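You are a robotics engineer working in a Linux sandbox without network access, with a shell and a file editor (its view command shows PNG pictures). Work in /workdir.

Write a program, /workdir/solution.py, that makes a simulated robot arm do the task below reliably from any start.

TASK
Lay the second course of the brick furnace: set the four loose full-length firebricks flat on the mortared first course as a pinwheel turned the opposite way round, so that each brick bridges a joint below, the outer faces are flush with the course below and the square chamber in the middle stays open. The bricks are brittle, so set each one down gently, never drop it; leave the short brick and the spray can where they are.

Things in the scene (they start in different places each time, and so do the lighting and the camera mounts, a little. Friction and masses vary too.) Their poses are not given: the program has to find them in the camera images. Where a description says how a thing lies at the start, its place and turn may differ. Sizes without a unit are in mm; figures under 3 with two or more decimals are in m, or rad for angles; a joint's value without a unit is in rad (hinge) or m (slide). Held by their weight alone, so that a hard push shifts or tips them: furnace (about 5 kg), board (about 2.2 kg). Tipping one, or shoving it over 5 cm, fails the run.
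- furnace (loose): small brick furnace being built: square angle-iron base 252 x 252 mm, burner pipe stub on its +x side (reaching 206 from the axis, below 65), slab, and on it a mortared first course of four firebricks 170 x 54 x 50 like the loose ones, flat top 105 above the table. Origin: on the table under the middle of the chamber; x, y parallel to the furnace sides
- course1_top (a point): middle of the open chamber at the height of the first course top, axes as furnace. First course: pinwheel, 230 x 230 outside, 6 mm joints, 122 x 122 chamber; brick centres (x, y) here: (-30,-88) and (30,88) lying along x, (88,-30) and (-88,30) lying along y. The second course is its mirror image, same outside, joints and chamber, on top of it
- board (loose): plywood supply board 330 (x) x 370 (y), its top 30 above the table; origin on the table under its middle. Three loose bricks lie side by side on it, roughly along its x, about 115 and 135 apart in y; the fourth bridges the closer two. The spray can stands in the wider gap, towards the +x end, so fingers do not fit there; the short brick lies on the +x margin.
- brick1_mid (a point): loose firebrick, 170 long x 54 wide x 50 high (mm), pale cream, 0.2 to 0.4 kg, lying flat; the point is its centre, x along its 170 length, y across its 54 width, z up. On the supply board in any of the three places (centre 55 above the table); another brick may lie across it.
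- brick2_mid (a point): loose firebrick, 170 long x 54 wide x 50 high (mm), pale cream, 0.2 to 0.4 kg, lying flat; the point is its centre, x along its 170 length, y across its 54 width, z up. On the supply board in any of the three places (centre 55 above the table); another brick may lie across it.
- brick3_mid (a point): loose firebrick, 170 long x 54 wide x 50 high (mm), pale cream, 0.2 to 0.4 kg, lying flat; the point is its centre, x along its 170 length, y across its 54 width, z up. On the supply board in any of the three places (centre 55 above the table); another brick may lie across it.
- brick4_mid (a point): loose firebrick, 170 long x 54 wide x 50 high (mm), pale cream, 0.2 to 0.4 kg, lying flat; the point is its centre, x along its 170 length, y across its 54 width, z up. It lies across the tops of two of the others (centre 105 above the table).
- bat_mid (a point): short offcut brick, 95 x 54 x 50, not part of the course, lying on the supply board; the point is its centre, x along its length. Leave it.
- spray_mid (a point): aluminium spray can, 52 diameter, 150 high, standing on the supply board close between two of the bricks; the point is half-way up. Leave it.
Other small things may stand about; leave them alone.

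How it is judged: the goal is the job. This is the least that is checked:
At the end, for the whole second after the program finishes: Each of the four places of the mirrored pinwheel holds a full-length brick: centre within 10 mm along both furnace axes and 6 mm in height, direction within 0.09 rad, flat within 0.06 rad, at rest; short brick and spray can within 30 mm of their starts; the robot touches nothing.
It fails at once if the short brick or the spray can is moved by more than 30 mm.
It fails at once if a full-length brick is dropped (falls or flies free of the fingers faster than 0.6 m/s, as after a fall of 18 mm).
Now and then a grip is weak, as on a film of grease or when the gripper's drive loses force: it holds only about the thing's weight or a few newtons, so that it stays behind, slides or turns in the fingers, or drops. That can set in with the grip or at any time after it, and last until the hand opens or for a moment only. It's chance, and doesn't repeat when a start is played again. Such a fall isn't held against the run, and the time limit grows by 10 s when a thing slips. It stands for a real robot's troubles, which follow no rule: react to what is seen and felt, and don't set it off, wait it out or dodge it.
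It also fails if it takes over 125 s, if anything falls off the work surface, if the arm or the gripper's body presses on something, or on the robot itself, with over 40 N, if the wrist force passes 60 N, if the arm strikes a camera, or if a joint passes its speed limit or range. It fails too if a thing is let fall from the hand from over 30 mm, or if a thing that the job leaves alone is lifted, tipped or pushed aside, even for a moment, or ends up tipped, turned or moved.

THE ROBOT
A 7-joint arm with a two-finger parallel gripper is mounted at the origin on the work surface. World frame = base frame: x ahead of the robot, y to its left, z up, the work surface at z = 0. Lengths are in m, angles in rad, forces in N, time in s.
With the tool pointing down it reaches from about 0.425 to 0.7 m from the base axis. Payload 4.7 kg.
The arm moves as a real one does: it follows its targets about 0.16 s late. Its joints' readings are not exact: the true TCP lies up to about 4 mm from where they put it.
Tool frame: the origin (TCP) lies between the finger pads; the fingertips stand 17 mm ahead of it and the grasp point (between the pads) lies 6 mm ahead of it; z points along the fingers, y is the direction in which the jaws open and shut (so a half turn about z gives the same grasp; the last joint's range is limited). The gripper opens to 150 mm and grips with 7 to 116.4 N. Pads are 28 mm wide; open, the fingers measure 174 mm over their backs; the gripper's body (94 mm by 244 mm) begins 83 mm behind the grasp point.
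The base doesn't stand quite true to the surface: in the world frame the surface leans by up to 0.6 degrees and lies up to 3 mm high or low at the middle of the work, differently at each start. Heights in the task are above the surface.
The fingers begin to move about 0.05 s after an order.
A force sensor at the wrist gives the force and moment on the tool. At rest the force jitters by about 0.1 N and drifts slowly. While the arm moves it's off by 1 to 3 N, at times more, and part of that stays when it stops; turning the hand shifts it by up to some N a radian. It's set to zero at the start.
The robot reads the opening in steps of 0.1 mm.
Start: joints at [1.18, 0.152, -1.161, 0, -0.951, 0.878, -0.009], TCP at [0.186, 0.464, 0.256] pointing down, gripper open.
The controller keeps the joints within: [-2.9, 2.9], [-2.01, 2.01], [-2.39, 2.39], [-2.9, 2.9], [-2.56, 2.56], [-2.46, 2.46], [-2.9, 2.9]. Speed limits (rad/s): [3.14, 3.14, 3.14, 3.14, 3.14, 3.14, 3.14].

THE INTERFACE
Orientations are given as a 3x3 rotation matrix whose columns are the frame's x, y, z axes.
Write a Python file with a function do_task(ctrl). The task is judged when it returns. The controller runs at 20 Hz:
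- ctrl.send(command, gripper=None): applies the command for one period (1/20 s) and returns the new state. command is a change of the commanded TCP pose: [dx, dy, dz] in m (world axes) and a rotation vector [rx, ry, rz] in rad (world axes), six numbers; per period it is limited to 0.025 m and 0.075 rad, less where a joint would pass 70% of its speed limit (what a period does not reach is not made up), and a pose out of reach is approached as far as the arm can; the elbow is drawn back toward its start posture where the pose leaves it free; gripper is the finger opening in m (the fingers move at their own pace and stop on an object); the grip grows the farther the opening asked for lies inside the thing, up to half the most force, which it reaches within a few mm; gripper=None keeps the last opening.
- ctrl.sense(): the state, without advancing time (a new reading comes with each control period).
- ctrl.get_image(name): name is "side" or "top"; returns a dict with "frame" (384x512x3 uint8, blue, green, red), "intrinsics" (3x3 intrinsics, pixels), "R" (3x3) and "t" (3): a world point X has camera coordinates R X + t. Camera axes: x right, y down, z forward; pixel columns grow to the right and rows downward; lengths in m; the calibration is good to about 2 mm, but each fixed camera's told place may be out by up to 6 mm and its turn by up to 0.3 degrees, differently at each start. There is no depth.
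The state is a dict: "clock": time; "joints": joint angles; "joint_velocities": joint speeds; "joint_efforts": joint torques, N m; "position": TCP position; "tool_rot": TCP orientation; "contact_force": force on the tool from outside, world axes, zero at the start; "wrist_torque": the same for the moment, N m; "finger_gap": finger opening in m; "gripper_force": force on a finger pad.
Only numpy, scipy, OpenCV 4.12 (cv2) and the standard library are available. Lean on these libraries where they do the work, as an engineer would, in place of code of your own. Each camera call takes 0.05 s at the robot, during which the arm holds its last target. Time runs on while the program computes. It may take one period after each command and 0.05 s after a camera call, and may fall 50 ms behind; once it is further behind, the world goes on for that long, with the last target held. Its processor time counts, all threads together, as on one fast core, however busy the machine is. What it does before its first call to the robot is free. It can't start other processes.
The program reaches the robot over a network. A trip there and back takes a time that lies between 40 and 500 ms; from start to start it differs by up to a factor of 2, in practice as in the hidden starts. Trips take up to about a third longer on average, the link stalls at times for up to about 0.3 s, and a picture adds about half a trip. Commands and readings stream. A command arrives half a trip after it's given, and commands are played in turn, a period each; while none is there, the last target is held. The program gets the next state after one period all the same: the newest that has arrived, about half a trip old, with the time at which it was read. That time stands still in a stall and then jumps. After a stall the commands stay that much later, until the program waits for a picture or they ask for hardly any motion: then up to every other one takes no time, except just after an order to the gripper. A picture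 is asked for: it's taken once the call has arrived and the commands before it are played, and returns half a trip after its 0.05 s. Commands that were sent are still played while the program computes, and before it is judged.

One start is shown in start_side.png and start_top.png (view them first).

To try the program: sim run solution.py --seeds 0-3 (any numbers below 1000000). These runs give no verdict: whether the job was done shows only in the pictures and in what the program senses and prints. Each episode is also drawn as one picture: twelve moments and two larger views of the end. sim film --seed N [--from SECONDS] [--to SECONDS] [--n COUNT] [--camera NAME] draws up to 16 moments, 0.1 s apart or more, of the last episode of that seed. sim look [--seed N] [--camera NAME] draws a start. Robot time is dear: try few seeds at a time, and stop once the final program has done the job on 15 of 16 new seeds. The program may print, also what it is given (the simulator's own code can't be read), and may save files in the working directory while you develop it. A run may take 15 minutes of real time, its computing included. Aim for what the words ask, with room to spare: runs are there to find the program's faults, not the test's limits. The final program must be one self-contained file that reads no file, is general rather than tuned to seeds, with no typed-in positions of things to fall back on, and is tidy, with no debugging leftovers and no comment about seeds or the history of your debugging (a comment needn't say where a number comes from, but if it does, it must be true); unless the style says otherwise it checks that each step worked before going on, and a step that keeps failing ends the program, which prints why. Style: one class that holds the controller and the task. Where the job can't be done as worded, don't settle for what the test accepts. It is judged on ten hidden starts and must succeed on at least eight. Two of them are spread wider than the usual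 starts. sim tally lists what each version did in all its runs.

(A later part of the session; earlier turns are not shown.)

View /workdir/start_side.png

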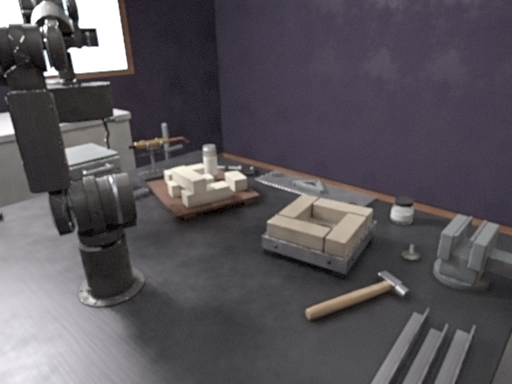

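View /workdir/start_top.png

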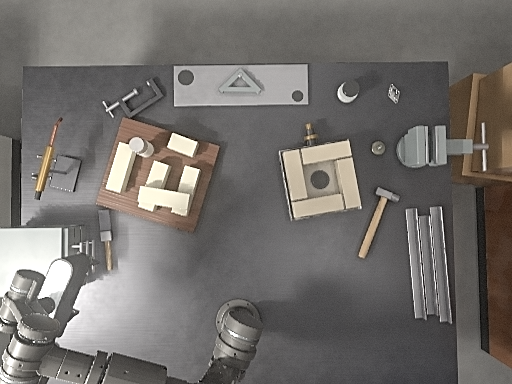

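View /workdir/pics/film_13_0.png

```bash
cd /workdir; cat > pl.py <<'E'
import pickle,numpy as np,cv2
np.set_printoptions(precision=2,suppress=True,linewidth=200)
log,ims=pickle.load(open('probe.pkl','rb'))
for i,(tag,p,R,g,s) in enumerate(log):
    if tag in('close','lift','pre','touch','open') or (tag in('carry','down') and i%2==0): print(tag,'%.2f'%s['clock'],p*1000,s['position']*1000,'g %.1f %.1f %.1f'%(g*1000,s['finger_gap']*1000,s['gripper_force']),s['contact_force'],s['wrist_torque']*10)
o=[np.vstack([a['frame'],b['frame']]) for a,b,s in ims[1:]]
cv2.imwrite('z.png',np.vstack([np.hstack(o[:3]),np.hstack(o[3:6])]))
E
python3 pl.py
```

View /workdir/z.png

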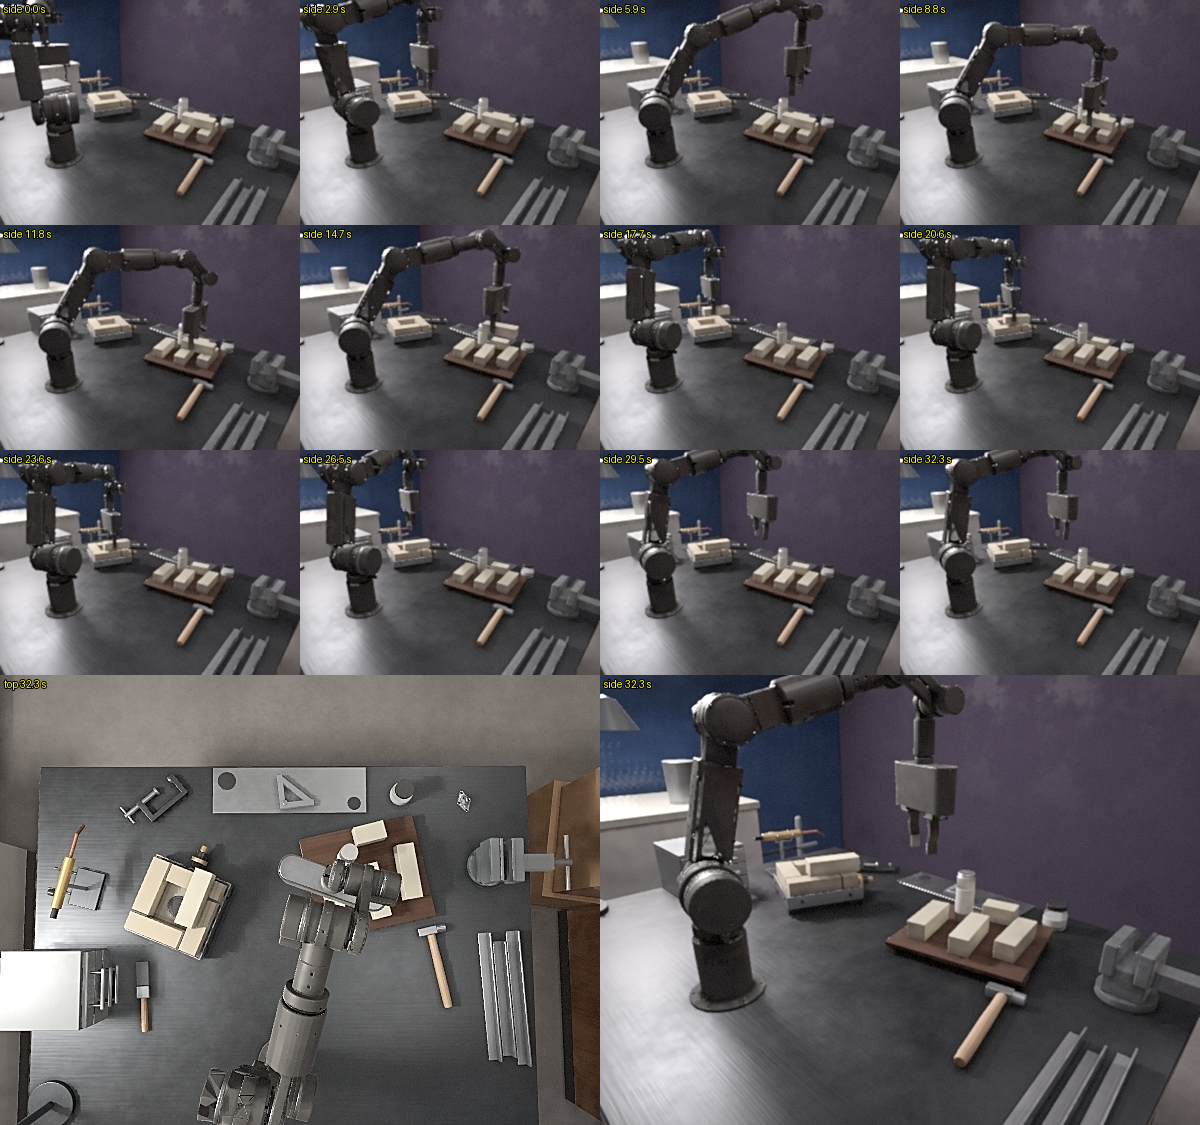

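```text
down 5.58 [ 584.16 -333.01  269.56] [ 574.19 -304.94  272.78] g 100.0 100.0 0.0 [ 0.46 -5.46  0.  ] [-1.35 -0.07  0.46]
down 5.68 [ 584.16 -333.01  266.04] [ 573.84 -305.47  272.66] g 100.0 100.0 0.0 [ 0.69 -5.47  0.23] [-1.4  -0.22  0.57]
down 5.78 [ 584.16 -333.01  259.15] [ 573.66 -305.69  272.55] g 100.0 100.0 0.0 [ 0.65 -5.55  0.14] [-1.47 -0.18  0.45]
down 5.88 [ 584.16 -333.01  249.19] [ 573.57 -305.78  272.5 ] g 100.0 100.0 0.0 [ 0.68 -5.57  0.2 ] [-1.5  -0.33  0.61]
down 5.97 [ 584.16 -333.01  236.61] [ 573.08 -305.55  271.57] g 100.0 100.0 0.0 [ 0.87 -5.7   0.99] [-1.46 -0.37  0.61]
down 6.08 [ 584.16 -333.01  221.95] [ 571.5  -304.71  268.08] g 100.0 100.0 0.0 [ 0.39 -4.9   0.17] [-1.36 -0.06  0.48]
down 6.18 [ 584.16 -333.01  205.84] [ 571.98 -305.    262.69] g 100.0 100.0 0.0 [ 0.21 -5.42  1.23] [-1.4  -0.15  0.56]
down 6.26 [ 584.16 -333.01  189.  ] [ 573.02 -305.58  256.47] g 100.0 100.0 0.0 [-0.07 -5.87  0.85] [-1.44 -0.22  0.41]
down 6.38 [ 584.16 -333.01  172.16] [ 573.85 -306.07  242.45] g 100.0 100.0 0.0 [ 0.5  -5.72  0.62] [-1.43 -0.33  0.39]
down 6.48 [ 584.16 -333.01  156.05] [ 574.09 -306.24  228.53] g 100.0 100.0 0.0 [-0.03 -5.82  0.44] [-1.5  -0.13  0.54]
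down 6.57 [ 584.16 -333.01  141.39] [ 574.   -306.23  215.59] g 100.0 100.0 0.0 [-0.16 -6.24  0.11] [-1.45 -0.2   0.5 ]
down 6.67 [ 584.16 -333.01  128.81] [ 573.42 -305.95  197.61] g 100.0 100.0 0.0 [ 0.78 -5.67  0.54] [-1.48 -0.31  0.47]
down 6.78 [ 584.16 -333.01  118.85] [ 572.38 -305.42  180.65] g 100.0 100.0 0.0 [ 0.33 -5.72 -0.33] [-1.37 -0.01  0.55]
down 6.88 [ 584.16 -333.01  111.96] [ 571.5  -304.98  163.91] g 100.0 100.0 0.0 [ 0.87 -5.36  0.75] [-1.28  0.12  0.54]
down 6.98 [ 584.16 -333.01  108.44] [ 571.78 -305.14  150.42] g 100.0 100.0 0.0 [ 0.5  -5.29 -0.03] [-1.26  0.02  0.58]
down 7.08 [ 584.16 -333.01  108.  ] [ 572.63 -305.59  139.27] g 100.0 100.0 0.0 [ 0.7  -5.34 -0.07] [-1.26 -0.24  0.52]
down 7.17 [ 584.16 -333.01  108.  ] [ 573.33 -305.97  130.7 ] g 100.0 100.0 0.0 [ 0.35 -5.12  0.69] [-1.37 -0.26  0.53]
down 7.28 [ 584.16 -333.01  108.  ] [ 573.17 -305.89  121.35] g 100.0 100.0 0.0 [ 0.47 -5.6  -0.94] [-1.21 -0.16  0.53]
down 7.38 [ 584.16 -333.01  108.  ] [ 573.12 -305.85  115.14] g 100.0 100.0 0.0 [ 0.59 -5.46 -0.36] [-1.26 -0.21  0.56]
down 7.47 [ 584.16 -333.01  108.  ] [ 573.34 -305.97  113.06] g 100.0 100.0 0.0 [ 0.6  -5.38 -0.29] [-1.31 -0.1   0.6 ]
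down 7.58 [ 584.16 -333.01  108.  ] [ 573.77 -306.2   112.3 ] g 100.0 100.0 0.0 [ 0.89 -5.39  0.02] [-1.37 -0.19  0.63]
down 7.67 [ 584.16 -333.01  108.  ] [ 573.99 -306.32  111.99] g 100.0 100.0 0.0 [ 0.68 -5.29 -0.14] [-1.35 -0.18  0.59]
down 7.78 [ 584.16 -333.01  108.  ] [ 574.2  -306.43  111.65] g 100.0 100.0 0.0 [ 0.82 -5.19 -0.14] [-1.29 -0.23  0.45]
down 7.88 [ 584.16 -333.01  108.  ] [ 574.37 -306.52  111.45] g 100.0 100.0 0.0 [ 0.72 -5.43  0.22] [-1.25 -0.15  0.52]
down 7.98 [ 584.16 -333.01  108.  ] [ 573.82 -306.23  111.15] g 100.0 100.0 0.0 [ 0.4  -5.47  0.05] [-1.34 -0.    0.58]
close 8.07 [ 584.16 -333.01  108.  ] [ 573.4  -306.01  110.88] g 100.0 100.0 0.0 [ 0.78 -5.17  0.11] [-1.52 -0.19  0.45]
close 8.12 [ 584.16 -333.01  108.  ] [ 573.25 -305.93  110.79] g 99.0 100.0 0.0 [ 0.59 -5.33  0.2 ] [-1.35 -0.1   0.48]
close 8.17 [ 584.16 -333.01  108.  ] [ 573.12 -305.86  110.7 ] g 98.0 100.0 0.0 [ 0.53 -5.38  0.17] [-1.27 -0.12  0.45]
close 8.23 [ 584.16 -333.01  108.  ] [ 572.94 -305.77  110.57] g 97.0 100.0 0.0 [ 0.68 -5.39  0.29] [-1.28 -0.21  0.49]
close 8.28 [ 584.16 -333.01  108.  ] [ 572.84 -305.72  110.48] g 96.0 100.0 0.0 [ 0.63 -5.44  0.11] [-1.47 -0.23  0.58]
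close 8.32 [ 584.16 -333.01  108.  ] [ 572.76 -305.68  110.41] g 95.0 100.0 0.0 [ 0.6  -5.75  0.28] [-1.41 -0.24  0.62]
close 8.38 [ 584.16 -333.01  108.  ] [ 572.66 -305.62  110.32] g 94.0 100.0 0.0 [ 0.49 -5.43  0.28] [-1.26 -0.39  0.5 ]
close 8.43 [ 584.16 -333.01  108.  ] [ 572.58 -305.57  110.24] g 93.0 99.7 0.0 [ 0.45 -5.6   0.25] [-1.39 -0.03  0.44]
close 8.47 [ 584.16 -333.01  108.  ] [ 572.51 -305.55  110.18] g 92.0 99.2 0.0 [ 0.55 -5.54  0.35] [-1.41  0.04  0.45]
close 8.53 [ 584.16 -333.01  108.  ] [ 572.43 -305.5   110.1 ] g 91.0 98.1 0.0 [ 0.6  -5.34  0.18] [-1.41 -0.21  0.59]
close 8.58 [ 584.16 -333.01  108.  ] [ 572.37 -305.47  110.03] g 90.0 97.1 0.0 [ 0.62 -5.33  0.12] [-1.42 -0.17  0.57]
close 8.62 [ 584.16 -333.01  108.  ] [ 572.33 -305.45  109.99] g 89.0 96.6 0.0 [ 0.54 -5.71  0.18] [-1.47 -0.14  0.58]
close 8.68 [ 584.16 -333.01  108.  ] [ 572.26 -305.41  109.91] g 88.0 95.2 0.0 [ 0.58 -5.56  0.09] [-1.46 -0.15  0.58]
close 8.73 [ 584.16 -333.01  108.  ] [ 572.2  -305.38  109.84] g 87.0 94.0 0.0 [ 0.77 -5.46  0.25] [-1.36 -0.28  0.5 ]
close 8.78 [ 584.16 -333.01  108.  ] [ 572.15 -305.36  109.79] g 86.0 93.3 0.0 [ 0.92 -5.52  0.12] [-1.33 -0.07  0.65]
close 8.83 [ 584.16 -333.01  108.  ] [ 572.1  -305.32  109.72] g 85.0 92.1 0.0 [ 0.56 -5.47  0.11] [-1.32 -0.22  0.54]
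close 8.88 [ 584.16 -333.01  108.  ] [ 572.05 -305.3   109.68] g 84.0 91.3 0.0 [ 0.59 -5.55  0.01] [-1.4  -0.15  0.46]
close 8.93 [ 584.16 -333.01  108.  ] [ 572.25 -305.05  109.81] g 83.0 90.1 0.0 [ 0.   -5.6  -0.09] [-1.49  0.02  0.47]
close 8.98 [ 584.16 -333.01  108.  ] [ 572.69 -305.05  110.21] g 82.0 89.1 0.0 [ 0.52 -5.53  0.41] [-1.25 -0.47  0.29]
close 9.03 [ 584.16 -333.01  108.  ] [ 572.97 -305.25  110.55] g 81.0 88.3 0.0 [ 0.53 -5.71  0.43] [-1.64 -0.06  0.57]
close 9.07 [ 584.16 -333.01  108.  ] [ 573.12 -305.4   110.77] g 80.0 87.6 0.0 [ 0.29 -5.95  0.11] [-1.76 -0.1   0.56]
close 9.12 [ 584.16 -333.01  108.  ] [ 573.25 -305.38  110.93] g 79.0 86.6 0.0 [ 0.4  -5.66  0.03] [-1.42 -0.12  0.55]
close 9.18 [ 584.16 -333.01  108.  ] [ 573.33 -305.47  111.11] g 78.0 85.0 0.0 [ 0.36 -5.66  0.12] [-1.52 -0.13  0.41]
close 9.23 [ 584.16 -333.01  108.  ] [ 573.4  -305.52  111.22] g 77.0 84.0 0.0 [ 0.33 -5.66  0.05] [-1.54 -0.08  0.47]
close 9.28 [ 584.16 -333.01  108.  ] [ 573.48 -305.49  111.3 ] g 76.0 83.3 0.0 [ 0.53 -5.37  0.29] [-1.31 -0.14  0.46]
close 9.32 [ 584.16 -333.01  108.  ] [ 573.5  -305.55  111.37] g 75.0 82.3 0.0 [ 0.49 -5.49  0.15] [-1.54 -0.09  0.44]
close 9.38 [ 584.16 -333.01  108.  ] [ 573.53 -305.58  111.44] g 74.0 81.1 0.0 [ 0.55 -5.5   0.06] [-1.53 -0.1   0.53]
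close 9.43 [ 584.16 -333.01  108.  ] [ 573.58 -305.54  111.49] g 73.0 80.1 0.0 [ 0.59 -5.48  0.12] [-1.41 -0.19  0.71]
close 9.45 [ 584.16 -333.01  108.  ] [ 573.58 -305.56  111.51] g 72.0 79.8 0.0 [ 0.53 -5.44  0.06] [-1.35 -0.23  0.58]
close 9.53 [ 584.16 -333.01  108.  ] [ 573.61 -305.61  111.33] g 71.0 78.1 0.0 [ 0.76 -5.71 -0.06] [-1.63 -0.38  0.63]
close 9.58 [ 584.16 -333.01  108.  ] [ 573.5  -305.51  111.09] g 70.0 77.1 0.0 [ 0.5  -5.46 -0.06] [-1.38 -0.03  0.46]
close 9.63 [ 584.16 -333.01  108.  ] [ 573.43 -305.53  111.02] g 69.0 76.1 0.0 [ 0.5  -5.58  0.  ] [-1.46 -0.03  0.61]
close 9.67 [ 584.16 -333.01  108.  ] [ 573.44 -305.54  111.03] g 68.0 75.5 0.0 [ 0.3  -5.77  0.12] [-1.49 -0.36  0.63]
close 9.73 [ 584.16 -333.01  108.  ] [ 573.45 -305.49  111.01] g 67.0 74.6 0.0 [ 0.49 -5.5   0.04] [-1.34 -0.25  0.53]
close 9.78 [ 584.16 -333.01  108.  ] [ 573.39 -305.51  110.98] g 66.0 73.7 0.0 [ 0.4  -5.72  0.01] [-1.59 -0.09  0.5 ]
close 9.81 [ 584.16 -333.01  108.  ] [ 573.38 -305.51  110.98] g 65.0 73.2 0.0 [ 0.38 -5.78  0.12] [-1.57 -0.23  0.48]
close 9.88 [ 584.16 -333.01  108.  ] [ 573.38 -305.45  110.97] g 64.0 71.9 0.0 [ 0.5  -5.51  0.09] [-1.39 -0.07  0.53]
close 9.93 [ 584.16 -333.01  108.  ] [ 573.37 -305.5   111.07] g 63.0 70.8 0.0 [ 0.25 -5.6  -0.22] [-1.59 -0.16  0.61]
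close 9.97 [ 584.16 -333.01  108.  ] [ 573.5  -305.56  111.32] g 62.0 69.9 0.0 [ 0.13 -5.62  0.2 ] [-1.62 -0.09  0.55]
close 10.03 [ 584.16 -333.01  108.  ] [ 573.65 -305.6   111.5 ] g 61.0 68.9 0.0 [ 0.56 -5.57 -0.  ] [-1.59 -0.29  0.62]
close 10.07 [ 584.16 -333.01  108.  ] [ 573.55 -305.58  111.46] g 60.0 67.9 0.0 [ 0.29 -5.6   0.15] [-1.52 -0.13  0.53]
close 10.12 [ 584.16 -333.01  108.  ] [ 573.46 -305.53  111.42] g 59.0 66.9 0.0 [ 0.37 -5.42  0.02] [-1.6   0.09  0.42]
close 10.18 [ 584.16 -333.01  108.  ] [ 573.59 -305.58  111.44] g 58.0 65.8 0.0 [ 0.58 -5.47  0.03] [-1.38 -0.22  0.54]
close 10.22 [ 584.16 -333.01  108.  ] [ 573.64 -305.64  111.44] g 57.0 64.9 0.0 [ 0.44 -5.57  0.2 ] [-1.58 -0.15  0.5 ]
close 10.28 [ 584.16 -333.01  108.  ] [ 573.59 -305.6   111.39] g 56.0 63.9 0.0 [ 0.43 -5.73  0.1 ] [-1.54 -0.16  0.52]
close 10.33 [ 584.16 -333.01  108.  ] [ 573.57 -305.57  111.39] g 55.0 62.7 0.0 [ 0.56 -5.56 -0.01] [-1.4  -0.17  0.56]
close 10.38 [ 584.16 -333.01  108.  ] [ 573.56 -305.6   111.39] g 54.0 61.8 0.0 [ 0.41 -5.69  0.14] [-1.45 -0.17  0.54]
close 10.43 [ 584.16 -333.01  108.  ] [ 573.54 -305.56  111.36] g 53.0 60.8 0.0 [ 0.58 -5.67  0.04] [-1.38 -0.13  0.53]
close 10.47 [ 584.16 -333.01  108.  ] [ 573.61 -305.54  111.35] g 52.0 59.9 0.3 [ 1.19 -5.13 -0.04] [-0.16 -1.29  0.52]
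close 10.51 [ 584.16 -333.01  108.  ] [ 573.72 -305.51  111.36] g 51.0 59.3 0.3 [ 1.24 -5.06 -0.13] [-0.6  -1.51  0.54]
close 10.57 [ 584.16 -333.01  108.  ] [ 573.67 -305.52  111.34] g 50.0 58.1 0.3 [ 1.03 -5.12  0.  ] [-0.02 -1.45  0.56]
close 10.63 [ 584.16 -333.01  108.  ] [ 573.6  -305.51  111.34] g 49.0 56.8 0.3 [ 1.   -5.43  0.17] [-0.77 -1.16  0.49]
close 10.68 [ 584.16 -333.01  108.  ] [ 573.61 -305.48  111.36] g 48.0 55.8 0.3 [ 1.07 -5.07 -0.17] [-0.58 -1.1   0.69]
close 10.73 [ 584.16 -333.01  108.  ] [ 573.7  -305.57  111.4 ] g 47.0 54.7 0.3 [ 0.98 -5.39 -0.02] [-0.34 -1.31  0.56]
close 10.78 [ 584.16 -333.01  108.  ] [ 573.78 -305.57  111.4 ] g 46.0 53.9 24.8 [ 0.91 -5.26 -0.22] [-0.62 -1.24  0.31]
close 10.80 [ 584.16 -333.01  108.  ] [ 573.77 -305.58  111.4 ] g 45.0 53.9 34.1 [ 0.81 -5.15  0.4 ] [-0.63 -1.66  0.82]
close 10.88 [ 584.16 -333.01  108.  ] [ 573.77 -305.59  111.4 ] g 44.0 53.8 58.1 [ 0.86 -5.11  0.5 ] [-0.38 -1.75  0.54]
close 10.93 [ 584.16 -333.01  108.  ] [ 573.77 -305.59  111.4 ] g 44.0 53.8 58.1 [ 0.85 -5.12  0.34] [-0.43 -1.83  0.64]
close 10.97 [ 584.16 -333.01  108.  ] [ 573.77 -305.59  111.39] g 44.0 53.8 58.1 [ 0.92 -5.22  0.52] [-0.25 -1.91  0.72]
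close 11.03 [ 584.16 -333.01  108.  ] [ 573.77 -305.59  111.39] g 44.0 53.8 58.1 [ 0.8  -5.12  0.61] [-0.54 -1.78  0.55]
close 11.07 [ 584.16 -333.01  108.  ] [ 573.77 -305.59  111.4 ] g 44.0 53.8 58.1 [ 0.8  -5.06  0.57] [-0.24 -1.9   0.59]
close 11.13 [ 584.16 -333.01  108.  ] [ 573.77 -305.59  111.39] g 44.0 53.8 58.1 [ 0.61 -5.09  0.79] [ 0.23 -0.99  0.64]
close 11.18 [ 584.16 -333.01  108.  ] [ 573.77 -305.59  111.39] g 44.0 53.8 58.1 [ 0.58 -4.98  0.96] [ 0.07 -1.16  0.7 ]
close 11.23 [ 584.16 -333.01  108.  ] [ 573.77 -305.59  111.39] g 44.0 53.8 58.1 [ 0.65 -4.87  1.02] [ 0.17 -1.09  0.61]
close 11.28 [ 584.16 -333.01  108.  ] [ 573.76 -305.59  111.38] g 44.0 53.8 58.1 [ 0.66 -5.08  1.04] [-0.04 -1.25  0.59]
close 11.33 [ 584.16 -333.01  108.  ] [ 573.77 -305.59  111.39] g 44.0 53.8 58.1 [ 0.61 -5.06  1.1 ] [-0.06 -1.36  0.56]
close 11.37 [ 584.16 -333.01  108.  ] [ 573.77 -305.59  111.39] g 44.0 53.8 58.1 [ 0.58 -5.03  1.18] [ 0.04 -1.46  0.77]
close 11.43 [ 584.16 -333.01  108.  ] [ 573.76 -305.59  111.39] g 44.0 53.8 58.1 [ 0.79 -5.12  1.17] [-0.23 -1.61  0.72]
close 11.47 [ 584.16 -333.01  108.  ] [ 573.77 -305.59  111.39] g 44.0 53.8 58.1 [ 0.69 -5.07  1.09] [-0.16 -1.85  0.64]
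close 11.53 [ 584.16 -333.01  108.  ] [ 573.77 -305.59  111.39] g 44.0 53.8 58.1 [ 0.77 -5.18  1.34] [-0.17 -1.8   0.63]
close 11.57 [ 584.16 -333.01  108.  ] [ 573.77 -305.59  111.39] g 44.0 53.8 58.1 [ 0.86 -5.11  1.22] [-0.43 -1.85  0.61]
close 11.63 [ 584.16 -333.01  108.  ] [ 573.76 -305.59  111.38] g 44.0 53.8 58.1 [ 0.76 -5.22  1.41] [-0.28 -1.69  0.74]
lift 11.68 [ 584.16 -333.01  108.39] [ 573.76 -305.59  111.39] g 44.0 53.8 58.1 [ 0.79 -5.32  1.33] [-0.29 -1.8   0.63]
lift 11.73 [ 584.16 -333.01  109.57] [ 573.76 -305.59  111.38] g 44.0 53.8 58.1 [ 0.94 -5.14  1.37] [-0.08 -1.88  0.69]
lift 11.77 [ 584.16 -333.01  111.5 ] [ 573.76 -305.59  111.38] g 44.0 53.8 58.1 [ 0.86 -5.2   1.41] [-0.19 -1.88  0.67]
lift 11.82 [ 584.16 -333.01  114.16] [ 573.76 -305.59  111.38] g 44.0 53.8 58.1 [ 0.94 -5.23  1.37] [-0.22 -1.74  0.64]
lift 11.88 [ 584.16 -333.01  117.51] [ 573.76 -305.59  111.39] g 44.0 53.8 58.1 [ 0.71 -5.16  0.89] [-0.11 -1.44  0.79]
lift 11.93 [ 584.16 -333.01  121.47] [ 573.76 -305.59  111.39] g 44.0 53.8 58.1 [ 0.99 -5.19  0.09] [-0.43 -1.72  0.55]
lift 11.97 [ 584.16 -333.01  126.  ] [ 573.76 -305.59  111.4 ] g 44.0 53.8 58.1 [ 0.99 -5.31 -0.32] [-0.25 -1.71  0.7 ]
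lift 12.03 [ 584.16 -333.01  131.  ] [ 573.75 -305.6   111.41] g 44.0 53.8 58.1 [ 0.94 -5.54 -1.44] [-0.91 -1.2   0.67]
lift 12.08 [ 584.16 -333.01  136.4 ] [ 573.6  -305.62  111.48] g 44.0 53.8 58.1 [ 0.52 -5.55 -2.61] [-0.94 -0.06  0.6 ]
lift 12.12 [ 584.16 -333.01  142.09] [ 573.5  -305.58  111.77] g 44.0 53.8 58.1 [ 0.72 -5.68 -3.16] [-0.85 -0.19  0.47]
lift 12.17 [ 584.16 -333.01  148.  ] [ 573.24 -305.36  112.9 ] g 44.0 53.8 58.1 [ 0.65 -5.49 -3.66] [-0.6  -0.34  0.7 ]
lift 12.22 [ 584.16 -333.01  154.  ] [ 572.75 -305.15  115.2 ] g 44.0 53.8 58.1 [-0.06 -5.12 -2.56] [-0.24  0.63  0.5 ]
lift 12.28 [ 584.16 -333.01  160.  ] [ 572.84 -305.2   118.07] g 44.0 53.8 58.1 [ 0.61 -5.35 -3.37] [-0.62 -0.38  0.57]
lift 12.33 [ 584.16 -333.01  165.91] [ 572.87 -305.16  121.15] g 44.0 53.8 58.1 [ 0.7  -4.96 -2.7 ] [-0.41 -0.21  0.63]
lift 12.38 [ 584.16 -333.01  171.6 ] [ 572.85 -305.2   124.75] g 44.0 53.8 58.1 [ 0.23 -5.18 -3.17] [-0.67 -0.12  0.51]
lift 12.42 [ 584.16 -333.01  177.  ] [ 572.85 -305.22  127.39] g 44.0 53.8 58.1 [ 0.19 -5.04 -3.56] [-1.   -0.54  0.57]
lift 12.47 [ 584.16 -333.01  182.  ] [ 572.73 -305.1   132.13] g 44.0 53.8 58.1 [ 0.04 -4.5  -3.39] [-0.45  0.04  0.54]
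lift 12.53 [ 584.16 -333.01  186.53] [ 573.03 -305.29  139.95] g 44.0 53.8 58.1 [ 0.39 -4.28 -2.67] [-0.74 -0.07  0.51]
lift 12.57 [ 584.16 -333.01  190.49] [ 573.34 -305.46  145.3 ] g 44.0 53.8 58.1 [ 0.69 -4.82 -2.85] [-0.69 -0.27  0.73]
lift 12.62 [ 584.16 -333.01  193.84] [ 573.6  -305.55  151.84] g 44.0 53.8 58.1 [ 0.43 -5.27 -2.54] [-0.43 -0.09  0.44]
lift 12.68 [ 584.16 -333.01  196.5 ] [ 573.72 -305.64  158.31] g 44.0 53.8 58.1 [ 0.29 -5.71 -2.73] [-0.53  0.01  0.65]
lift 12.70 [ 584.16 -333.01  198.43] [ 573.76 -305.68  161.48] g 44.0 53.8 58.1 [ 0.37 -6.19 -2.47] [-0.76 -0.11  0.53]
lift 12.78 [ 584.16 -333.01  199.61] [ 573.84 -305.67  171.59] g 44.0 53.8 58.1 [ 0.07 -5.2  -2.22] [-0.42 -0.19  0.66]
lift 12.83 [ 584.16 -333.01  200.  ] [ 573.85 -305.7   177.22] g 44.0 53.8 58.1 [ 0.03 -5.42 -1.9 ] [-0.53  0.08  0.7 ]
lift 12.88 [ 584.16 -333.01  200.  ] [ 573.85 -305.7   181.6 ] g 44.0 53.8 58.1 [ 0.23 -5.38 -2.22] [-0.73  0.08  0.47]
lift 12.92 [ 584.16 -333.01  200.  ] [ 573.86 -305.67  185.65] g 44.0 53.8 58.1 [ 0.55 -5.74 -2.52] [-0.73  0.09  0.43]
lift 12.97 [ 584.16 -333.01  200.  ] [ 573.81 -305.66  190.77] g 44.0 53.8 58.1 [ 1.02 -5.77 -1.97] [-0.65 -0.15  0.8 ]
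lift 13.03 [ 584.16 -333.01  200.  ] [ 573.8  -305.65  195.24] g 44.0 53.8 58.1 [ 0.64 -5.68 -1.9 ] [-0.61  0.07  0.58]
lift 13.08 [ 584.16 -333.01  200.  ] [ 573.85 -305.65  198.39] g 44.0 53.8 58.1 [ 1.17 -5.29 -1.74] [-0.46 -0.05  0.59]
< truncated lines 127-128 >
...53.8 58.1 [ 0.51 -5.31 -1.91] [-0.58  0.01  0.56]
lift 13.23 [ 584.16 -333.01  200.  ] [ 573.71 -305.57  203.24] g 44.0 53.8 58.1 [ 0.66 -5.4  -2.35] [-0.56  0.16  0.56]
lift 13.28 [ 584.16 -333.01  200.  ] [ 573.53 -305.49  203.6 ] g 44.0 53.8 58.1 [ 0.42 -5.67 -2.65] [-0.66  0.02  0.64]
lift 13.33 [ 584.16 -333.01  200.  ] [ 573.38 -305.41  203.74] g 44.0 53.8 58.1 [ 0.36 -5.58 -2.71] [-0.68  0.15  0.45]
lift 13.38 [ 584.16 -333.01  200.  ] [ 573.28 -305.33  203.82] g 44.0 53.8 58.1 [ 0.5  -5.48 -2.76] [-0.52  0.05  0.51]
lift 13.43 [ 584.16 -333.01  200.  ] [ 573.21 -305.31  203.85] g 44.0 53.8 58.1 [ 0.42 -5.45 -2.55] [-0.66  0.19  0.59]
lift 13.48 [ 584.16 -333.01  200.  ] [ 573.11 -305.27  203.85] g 44.0 53.8 58.1 [ 0.21 -5.39 -2.69] [-0.65  0.14  0.67]
lift 13.53 [ 584.16 -333.01  200.  ] [ 573.06 -305.21  203.84] g 44.0 53.8 58.1 [ 0.4  -5.3  -2.77] [-0.59  0.08  0.53]
lift 13.58 [ 584.16 -333.01  200.  ] [ 573.   -305.2   203.85] g 44.0 53.8 58.1 [ 0.38 -5.42 -2.6 ] [-0.75  0.06  0.62]
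lift 13.63 [ 584.16 -333.01  200.  ] [ 572.95 -305.18  203.85] g 44.0 53.8 58.1 [ 0.36 -5.51 -2.63] [-0.6  -0.05  0.68]
lift 13.68 [ 584.16 -333.01  200.  ] [ 572.91 -305.13  203.84] g 44.0 53.8 58.1 [ 0.53 -5.39 -2.65] [-0.56  0.1   0.63]
lift 13.73 [ 584.16 -333.01  200.  ] [ 572.86 -305.12  203.84] g 44.0 53.8 58.1 [ 0.49 -5.46 -2.58] [-0.63  0.12  0.71]
lift 13.78 [ 584.16 -333.01  200.  ] [ 572.82 -305.1   203.85] g 44.0 53.8 58.1 [ 0.45 -5.44 -2.57] [-0.78 -0.03  0.41]
lift 13.83 [ 584.16 -333.01  200.  ] [ 572.78 -305.07  203.84] g 44.0 53.8 58.1 [ 0.31 -5.54 -2.69] [-0.53 -0.08  0.6 ]
carry 14.76 [ 584.07 -332.45  200.  ] [ 573.78 -306.14  204.32] g 44.0 53.8 58.1 [ 0.43 -5.58 -2.61] [-0.73  0.17  0.59]
carry 14.87 [ 583.33 -327.99  200.  ] [ 573.78 -306.09  204.29] g 44.0 53.8 58.1 [ 0.28 -5.3  -2.82] [-0.45  0.21  0.53]
carry 14.97 [ 581.86 -319.14  200.  ] [ 573.8  -306.08  204.31] g 44.0 53.8 58.1 [ 0.42 -5.28 -2.64] [-0.5   0.04  0.62]
carry 15.05 [ 579.69 -306.04  200.  ] [ 573.77 -306.12  204.29] g 44.0 53.8 58.1 [ 0.36 -5.56 -2.56] [-0.62  0.1   0.29]
carry 15.17 [ 576.85 -288.9   200.  ] [ 573.79 -306.1   204.23] g 44.0 53.8 58.1 [ 0.79 -5.6  -1.74] [-1.08 -0.7   0.51]
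carry 15.27 [ 573.38 -267.98  200.  ] [ 572.23 -304.73  201.56] g 44.0 53.8 58.1 [ 1.14 -6.01 -3.74] [-1.06 -0.56  0.51]
carry 15.38 [ 569.34 -243.62  200.  ] [ 568.62 -300.86  201.68] g 44.0 53.8 58.1 [ 0.54 -7.89 -2.34] [-2.72  0.39  0.5 ]
carry 15.47 [ 564.79 -216.2   200.  ] [ 566.4  -290.57  202.53] g 44.0 53.8 58.1 [-0.34 -7.91 -2.6 ] [-3.42  1.11  0.49]
carry 15.56 [ 559.81 -186.15  200.  ] [ 566.5  -271.93  203.  ] g 44.0 53.8 58.1 [ 0.19 -8.91 -2.56] [-3.91  1.04  0.45]
carry 15.68 [ 554.47 -153.96  200.  ] [ 563.62 -247.66  203.35] g 44.0 53.8 58.1 [ 2.91 -4.37 -2.69] [ 1.21 -1.19  0.64]
carry 15.77 [ 548.86 -120.11  200.  ] [ 559.98 -227.14  203.6 ] g 44.0 53.8 58.1 [ 1.87 -5.12 -2.45] [ 0.02 -0.59  0.69]
carry 15.88 [543.06 -85.16 200.  ] [ 555.42 -198.9   203.84] g 44.0 53.8 58.1 [ 1.82 -5.77 -2.91] [-1.09 -0.11  0.5 ]
carry 15.96 [537.17 -49.64 200.  ] [ 551.72 -174.51  204.04] g 44.0 53.8 58.1 [ 1.53 -5.37 -3.15] [-1.33  0.01  0.47]
carry 16.07 [531.29 -14.13 200.  ] [ 546.06 -137.74  204.26] g 44.0 53.8 58.1 [ 2.17 -5.84 -2.1 ] [-0.96 -0.18  0.43]
carry 16.17 [525.49  20.83 200.  ] [ 540.46 -107.11  204.35] g 44.0 53.8 58.1 [ 0.43 -6.05 -2.62] [-1.23  1.14 -0.42]
carry 16.27 [519.88  54.67 200.  ] [535.   -69.62 204.53] g 44.0 53.8 58.1 [ 2.03 -5.95 -2.97] [-0.74  0.1   0.43]
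carry 16.38 [514.54  86.87 200.  ] [529.36 -34.29 204.59] g 44.0 53.8 58.1 [ 1.09 -5.96 -2.68] [-0.54  0.02  0.44]
carry 16.40 [509.56 116.92 200.  ] [527.96 -25.41 204.6 ] g 44.0 53.8 58.1 [ 0.42 -5.58 -1.87] [-0.51  0.26  0.5 ]
carry 16.57 [505.01 144.34 200.  ] [518.08  36.85 204.66] g 44.0 53.8 58.1 [ 1.3  -4.63 -2.68] [-0.48  0.22  0.54]
carry 16.65 [500.97 168.7  200.  ] [513.8   63.56 204.66] g 44.0 53.8 58.1 [ 2.14 -4.57 -2.22] [-0.47  0.11  0.47]
carry 16.77 [497.5  189.61 200.  ] [506.95 103.07 204.61] g 44.0 53.8 58.1 [ 1.77 -2.06 -2.34] [ 1.49 -0.18  0.72]
carry 16.86 [494.66 206.76 200.  ] [501.4  127.27 204.61] g 44.0 53.8 58.1 [ 3.23 -4.75 -2.07] [-0.7  -0.12  0.56]
carry 16.94 [492.49 219.86 200.  ] [495.62 150.22 203.27] g 44.0 53.8 58.1 [ 2.3  -4.42 -3.46] [-0.44  0.44  0.47]
carry 17.07 [491.02 228.71 200.  ] [487.64 186.5  202.56] g 44.0 53.8 58.1 [ 2.1  -1.82 -1.87] [2.58 1.08 1.04]
carry 17.17 [490.28 233.17 200.  ] [484.44 206.31 202.69] g 44.0 53.8 58.1 [ 2.35 -3.06 -1.72] [-0.56  0.06  0.48]
carry 17.27 [490.19 233.72 200.  ] [480.77 226.63 202.63] g 44.0 53.8 58.1 [ 2.58 -3.06 -2.33] [0.14 0.26 0.5 ]
carry 17.38 [490.19 233.72 200.  ] [478.77 241.34 202.82] g 44.0 53.8 58.1 [ 1.72 -2.66 -3.29] [0.55 0.78 0.37]
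carry 17.47 [490.19 233.72 200.  ] [478.66 251.07 203.12] g 44.0 53.8 58.1 [ 2.47 -2.49 -2.86] [0.39 0.38 0.65]
carry 17.56 [490.19 233.72 200.  ] [478.66 256.97 203.14] g 44.0 53.8 58.1 [ 1.94 -2.03 -3.35] [0.43 0.44 0.39]
carry 17.67 [490.19 233.72 200.  ] [478.96 259.63 203.13] g 44.0 53.8 58.1 [ 1.94 -2.92 -2.69] [0.06 0.36 0.42]
carry 17.77 [490.19 233.72 200.  ] [479.39 260.2  203.21] g 44.0 53.8 36.6 [ 2.15 -2.85 -2.51] [-0.25 -0.03  0.4 ]
carry 17.88 [490.19 233.72 200.  ] [479.51 260.3  203.1 ] g 44.0 53.7 58.2 [ 1.89 -2.45 -3.07] [0.3  0.84 0.44]
carry 17.96 [490.19 233.72 200.  ] [479.65 260.35 203.2 ] g 44.0 53.7 58.2 [ 1.92 -2.86 -2.52] [-0.17  0.67  0.33]
carry 18.07 [490.19 233.72 200.  ] [479.78 260.39 203.27] g 44.0 53.7 58.2 [ 2.3  -3.11 -2.43] [-0.47  0.33  0.36]
carry 18.17 [490.19 233.72 200.  ] [479.82 260.41 203.29] g 44.0 53.7 58.2 [ 2.36 -3.1  -2.57] [-0.56  0.46  0.4 ]
pre 19.18 [490.19 233.72 199.66] [479.48 261.26 203.34] g 44.0 53.7 58.2 [ 2.42 -3.33 -2.56] [-0.65  0.29  0.45]
pre 19.23 [490.19 233.72 198.65] [479.45 261.3  203.34] g 44.0 53.7 58.2 [ 2.35 -3.21 -2.45] [-0.43  0.42  0.41]
pre 19.27 [490.19 233.72 197.  ] [479.48 261.26 203.34] g 44.0 53.7 58.2 [ 2.34 -3.36 -2.56] [-0.54  0.11  0.34]
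pre 19.31 [490.19 233.72 194.75] [479.47 261.27 203.34] g 44.0 53.7 58.2 [ 2.39 -3.39 -2.6 ] [-0.67  0.27  0.41]
pre 19.38 [490.19 233.72 191.95] [479.46 261.29 203.34] g 44.0 53.7 58.2 [ 2.22 -3.24 -2.7 ] [-0.52  0.42  0.27]
pre 19.41 [490.19 233.72 188.66] [479.48 261.26 203.34] g 44.0 53.7 58.2 [ 2.34 -3.37 -2.56] [-0.74  0.38  0.34]
pre 19.48 [490.19 233.72 184.98] [479.46 261.3  203.34] g 44.0 53.7 58.2 [ 2.29 -3.23 -2.76] [-0.52  0.33  0.32]
pre 19.52 [490.19 233.72 181.  ] [479.47 261.28 203.34] g 44.0 53.7 58.2 [ 2.39 -3.29 -2.47] [-0.66  0.35  0.36]
pre 19.57 [490.19 233.72 176.8 ] [479.47 261.28 203.34] g 44.0 53.7 58.2 [ 2.5  -3.24 -2.59] [-0.59  0.23  0.39]
pre 19.62 [490.19 233.72 172.5 ] [479.46 261.29 203.34] g 44.0 53.7 58.2 [ 2.41 -3.14 -2.51] [-0.48  0.32  0.4 ]
pre 19.68 [490.19 233.72 168.2 ] [480.18 261.65 203.3 ] g 44.0 53.7 58.2 [ 1.66 -3.47 -2.85] [-0.96  1.11  0.36]
pre 19.73 [490.19 233.72 164.  ] [481.57 262.42 202.88] g 44.0 53.7 58.2 [ 2.37 -2.96 -0.72] [-0.27 -0.25  0.44]
pre 19.76 [490.19 233.72 160.02] [482.13 262.73 201.6 ] g 44.0 53.7 58.2 [ 2.61 -2.97 -0.38] [-0.34 -0.28  0.56]
pre 19.82 [490.19 233.72 156.34] [481.94 262.61 197.27] g 44.0 53.7 58.2 [ 2.33 -3.33 -1.49] [-0.41 -0.02  0.45]
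pre 19.88 [490.19 233.72 153.05] [480.82 262.02 192.  ] g 44.0 53.7 58.2 [ 1.7  -3.61 -3.12] [-0.5   0.37  0.33]
pre 19.92 [490.19 233.72 150.25] [480.17 261.65 188.26] g 44.0 53.7 58.2 [ 1.73 -3.89 -2.32] [-0.85  1.    0.43]
pre 19.97 [490.19 233.72 148.  ] [480.04 261.58 183.8 ] g 44.0 53.7 58.2 [ 2.27 -3.71 -2.2 ] [-0.45  0.51  0.37]
pre 20.02 [490.19 233.72 146.35] [480.   261.56 178.6 ] g 44.0 53.7 58.2 [ 2.32 -3.23 -2.49] [-0.43  0.19  0.26]
pre 20.07 [490.19 233.72 145.34] [479.82 261.45 174.14] g 44.0 53.7 58.2 [ 2.62 -3.   -2.94] [-0.61  0.38  0.41]
pre 20.09 [490.19 233.72 145.  ] [479.76 261.42 172.67] g 44.0 53.7 58.2 [ 2.68 -3.45 -2.83] [-0.69  0.42  0.39]
pre 20.17 [490.19 233.72 145.  ] [479.56 261.31 166.34] g 44.0 53.7 58.2 [ 2.34 -3.67 -2.55] [-0.42  0.43  0.31]
pre 20.21 [490.19 233.72 145.  ] [479.51 261.28 163.1 ] g 44.0 53.7 58.2 [ 1.89 -3.21 -2.48] [-0.6   0.42  0.35]
pre 20.27 [490.19 233.72 145.  ] [479.44 261.25 158.46] g 44.0 53.7 58.2 [ 2.5  -3.63 -2.94] [-0.46  0.48  0.35]
pre 20.31 [490.19 233.72 145.  ] [479.41 261.23 156.42] g 44.0 53.7 58.2 [ 2.37 -2.84 -3.02] [-0.5   0.26  0.56]
pre 20.38 [490.19 233.72 145.  ] [479.36 261.21 153.04] g 44.0 53.7 58.2 [ 2.45 -3.38 -2.87] [-0.42  0.29  0.42]
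pre 20.42 [490.19 233.72 145.  ] [479.81 261.4  152.  ] g 44.0 53.7 58.2 [ 1.   -3.73  2.9 ] [-2.7  -3.68  0.33]
pre 20.48 [490.19 233.72 145.  ] [481.44 262.25 151.57] g 44.0 53.7 58.2 [ 1.76 -3.8   3.43] [-2.78 -3.58  0.46]
pre 20.51 [490.19 233.72 145.  ] [482.34 262.65 150.96] g 44.0 53.7 58.2 [ 1.15 -4.28  4.55] [-4.51 -5.41 -0.49]
pre 20.56 [490.19 233.72 145.  ] [483.53 263.21 150.78] g 44.0 53.7 58.2 [ 3.25 -3.34  4.1 ] [-3.28 -5.81 -0.51]
pre 20.62 [490.19 233.72 145.  ] [483.47 263.11 150.55] g 44.0 53.7 58.2 [ 2.49 -3.98  5.58] [-4.51 -8.19 -0.34]
pre 20.67 [490.19 233.72 145.  ] [483.46 263.05 150.54] g 44.0 53.7 58.2 [ 2.39 -3.7   6.12] [-3.79 -7.86 -0.31]
pre 20.73 [490.19 233.72 145.  ] [483.44 263.06 150.48] g 44.0 53.7 58.2 [ 2.14 -3.61  6.54] [-4.29 -8.44 -0.56]
pre 20.77 [490.19 233.72 145.  ] [483.45 263.04 150.5 ] g 44.0 53.7 58.2 [ 2.08 -3.67  6.66] [-3.85 -7.99 -0.31]
pre 20.82 [490.19 233.72 145.  ] [483.44 263.05 150.47] g 44.0 53.7 58.2 [ 2.08 -3.72  6.84] [-3.81 -8.28 -0.31]
pre 20.84 [490.19 233.72 145.  ] [483.45 263.05 150.48] g 44.0 53.7 58.2 [ 2.19 -3.68  6.82] [-3.71 -8.04 -0.43]
pre 20.92 [490.19 233.72 145.  ] [483.44 263.05 150.47] g 44.0 53.7 58.2 [ 1.98 -3.49  6.8 ] [-3.95 -8.13 -0.4 ]
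pre 20.98 [490.19 233.72 145.  ] [483.45 263.05 150.49] g 44.0 53.7 58.2 [ 2.17 -3.64  6.68] [-3.88 -7.94 -0.4 ]
pre 21.02 [490.19 233.72 145.  ] [483.44 263.05 150.48] g 44.0 53.7 58.2 [ 2.06 -3.57  6.82] [-3.96 -8.21 -0.43]
pre 21.07 [490.19 233.72 145.  ] [483.45 263.05 150.49] g 44.0 53.7 58.2 [ 2.13 -3.6   6.74] [-3.83 -7.96 -0.36]
pre 21.09 [490.19 233.72 145.  ] [483.45 263.05 150.48] g 44.0 53.7 58.2 [ 2.24 -3.66  6.75] [-4.06 -8.24 -0.3 ]
touch 21.17 [490.19 233.72 144.6 ] [483.45 263.05 150.48] g 44.0 53.7 58.2 [ 2.11 -3.59  6.74] [-4.03 -8.02 -0.58]
touch 21.22 [490.19 233.72 144.6 ] [483.45 263.05 150.48] g 44.0 53.7 58.2 [ 2.28 -3.68  6.81] [-3.93 -8.2  -0.37]
touch 21.27 [490.19 233.72 144.6 ] [483.45 263.05 150.49] g 44.0 53.7 58.2 [ 2.16 -3.54  6.77] [-4.   -8.13 -0.41]
touch 21.32 [490.19 233.72 144.6 ] [483.44 263.05 150.48] g 44.0 53.7 58.2 [ 2.25 -3.69  6.63] [-4.   -8.03 -0.56]
touch 21.38 [490.19 233.72 144.6 ] [483.45 263.05 150.48] g 44.0 53.7 58.2 [ 2.12 -3.66  6.92] [-3.84 -8.06 -0.34]
touch 21.42 [490.19 233.72 144.6 ] [483.45 263.05 150.48] g 44.0 53.7 58.2 [ 2.07 -3.56  6.76] [-3.85 -8.05 -0.42]
touch 21.47 [490.19 233.72 144.6 ] [483.44 263.05 150.48] g 44.0 53.7 58.2 [ 2.06 -3.65  6.69] [-3.79 -7.94 -0.27]
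touch 21.52 [490.19 233.72 144.6 ] [483.44 263.05 150.48] g 44.0 53.7 58.2 [ 2.19 -3.49  6.73] [-3.84 -8.06 -0.38]
touch 21.57 [490.19 233.72 144.6 ] [483.44 263.05 150.48] g 44.0 53.7 58.2 [ 2.22 -3.57  6.74] [-3.81 -7.95 -0.52]
touch 21.62 [490.19 233.72 144.6 ] [483.44 263.05 150.48] g 44.0 53.7 58.2 [ 2.11 -3.61  6.74] [-4.03 -7.97 -0.3 ]
touch 21.68 [490.19 233.72 144.6 ] [483.45 263.05 150.48] g 44.0 53.7 58.2 [ 2.13 -3.69  6.64] [-3.89 -8.3  -0.29]
touch 21.73 [490.19 233.72 144.6 ] [483.45 263.05 150.48] g 44.0 53.7 58.2 [ 2.22 -3.61  6.86] [-3.94 -8.06 -0.38]
touch 21.77 [490.19 233.72 144.6 ] [483.45 263.05 150.48] g 44.0 53.7 58.2 [ 2.14 -3.66  6.7 ] [-3.81 -8.18 -0.37]
touch 21.82 [490.19 233.72 144.6 ] [483.45 263.05 150.48] g 44.0 53.7 58.2 [ 2.23 -3.63  6.74] [-3.97 -8.1  -0.23]
touch 21.87 [490.19 233.72 144.6 ] [483.45 263.05 150.48] g 44.0 53.7 58.2 [ 2.23 -3.59  6.86] [-3.8  -8.01 -0.37]
touch 21.90 [490.19 233.72 144.6 ] [483.44 263.05 150.48] g 44.0 53.7 58.2 [ 2.11 -3.53  6.75] [-3.82 -7.97 -0.37]
touch 21.97 [490.19 233.72 144.6 ] [483.45 263.05 150.48] g 44.0 53.7 58.2 [ 2.21 -3.62  6.84] [-3.81 -8.   -0.28]
touch 22.02 [490.19 233.72 144.6 ] [483.45 263.05 150.49] g 44.0 53.7 58.2 [ 2.22 -3.57  6.76] [-3.9  -8.04 -0.46]
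touch 22.06 [490.19 233.72 144.6 ] [483.45 263.05 150.48] g 44.0 53.7 58.2 [ 2.17 -3.53  6.82] [-3.94 -8.02 -0.41]
touch 22.12 [490.19 233.72 144.6 ] [483.45 263.05 150.48] g 44.0 53.7 58.2 [ 2.11 -3.61  6.79] [-3.95 -8.09 -0.36]
touch 22.17 [490.19 233.72 144.6 ] [483.45 263.05 150.48] g 44.0 53.7 58.2 [ 2.11 -3.61  6.81] [-3.96 -7.97 -0.41]
open 23.10 [490.19 233.72 144.6 ] [483.45 263.05 150.48] g 80.0 53.7 58.2 [ 2.14 -3.48  6.74] [-3.87 -8.19 -0.43]
open 23.16 [490.19 233.72 144.6 ] [483.45 263.05 150.48] g 80.0 53.7 58.2 [ 2.04 -3.54  6.86] [-4.04 -8.   -0.25]
open 23.22 [490.19 233.72 144.6 ] [483.44 263.05 150.48] g 80.0 53.7 58.2 [ 2.13 -3.49  6.74] [-3.97 -8.07 -0.24]
open 23.26 [490.19 233.72 144.6 ] [483.45 263.05 150.48] g 80.0 53.7 58.2 [ 2.18 -3.6   6.75] [-4.07 -8.05 -0.44]
open 23.30 [490.19 233.72 144.6 ] [483.45 263.05 150.48] g 80.0 53.7 58.2 [ 2.17 -3.53  6.78] [-4.01 -7.96 -0.31]
open 23.38 [490.19 233.72 144.6 ] [483.45 263.05 150.48] g 80.0 53.7 58.2 [ 2.12 -3.48  6.69] [-3.97 -8.15 -0.4 ]
open 23.43 [490.19 233.72 144.6 ] [482.61 262.76 149.61] g 80.0 57.4 0.0 [ 2.67 -3.55  1.49] [-1.67 -0.62  0.36]
open 23.48 [490.19 233.72 144.6 ] [481.19 262.19 147.76] g 80.0 65.8 0.0 [ 2.35 -3.65 -1.19] [-0.98 -0.4   0.34]
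open 23.52 [490.19 233.72 144.6 ] [480.11 261.63 147.28] g 80.0 74.5 0.0 [ 2.17 -2.65 -0.57] [-0.75  0.01  0.25]
open 23.55 [490.19 233.72 144.6 ] [479.74 261.36 147.38] g 80.0 76.8 0.0 [ 2.57 -3.37  0.23] [-1.17 -0.52  0.39]
open 23.62 [490.19 233.72 144.6 ] [479.13 261.1  147.36] g 80.0 79.2 0.0 [ 2.12 -3.22  0.  ] [-0.8  -0.12  0.32]
open 23.68 [490.19 233.72 144.6 ] [479.15 261.04 147.31] g 80.0 79.8 0.0 [ 2.09 -3.5  -0.05] [-1.12 -0.42  0.27]
open 23.72 [490.19 233.72 144.6 ] [479.22 261.11 147.43] g 80.0 79.9 0.0 [ 2.23 -3.19  0.44] [-0.76 -0.38  0.42]
open 23.77 [490.19 233.72 144.6 ] [479.14 261.08 147.34] g 80.0 80.0 0.0 [ 2.27 -3.15  0.15] [-0.97 -0.24  0.33]
open 23.81 [490.19 233.72 144.6 ] [479.13 261.03 147.29] g 80.0 80.0 0.0 [ 2.29 -3.42 -0.16] [-1.03 -0.31  0.31]
open 23.88 [490.19 233.72 144.6 ] [479.19 261.13 147.43] g 80.0 80.0 0.0 [ 2.3  -3.14  0.59] [-0.78 -0.44  0.4 ]
open 23.93 [490.19 233.72 144.6 ] [479.17 261.06 147.34] g 80.0 80.0 0.0 [ 2.5  -3.45 -0.14] [-0.96 -0.65  0.33]
open 23.96 [490.19 233.72 144.6 ] [479.13 261.05 147.31] g 80.0 80.0 0.0 [ 2.44 -3.22 -0.18] [-0.83 -0.22  0.26]
open 24.02 [490.19 233.72 144.6 ] [479.21 261.11 147.41] g 80.0 80.0 0.0 [ 2.38 -3.04  0.12] [-0.69 -0.58  0.4 ]
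open 24.06 [490.19 233.72 144.6 ] [479.18 261.07 147.38] g 80.0 80.0 0.0 [ 2.34 -3.32 -0.13] [-0.84 -0.52  0.46]
```

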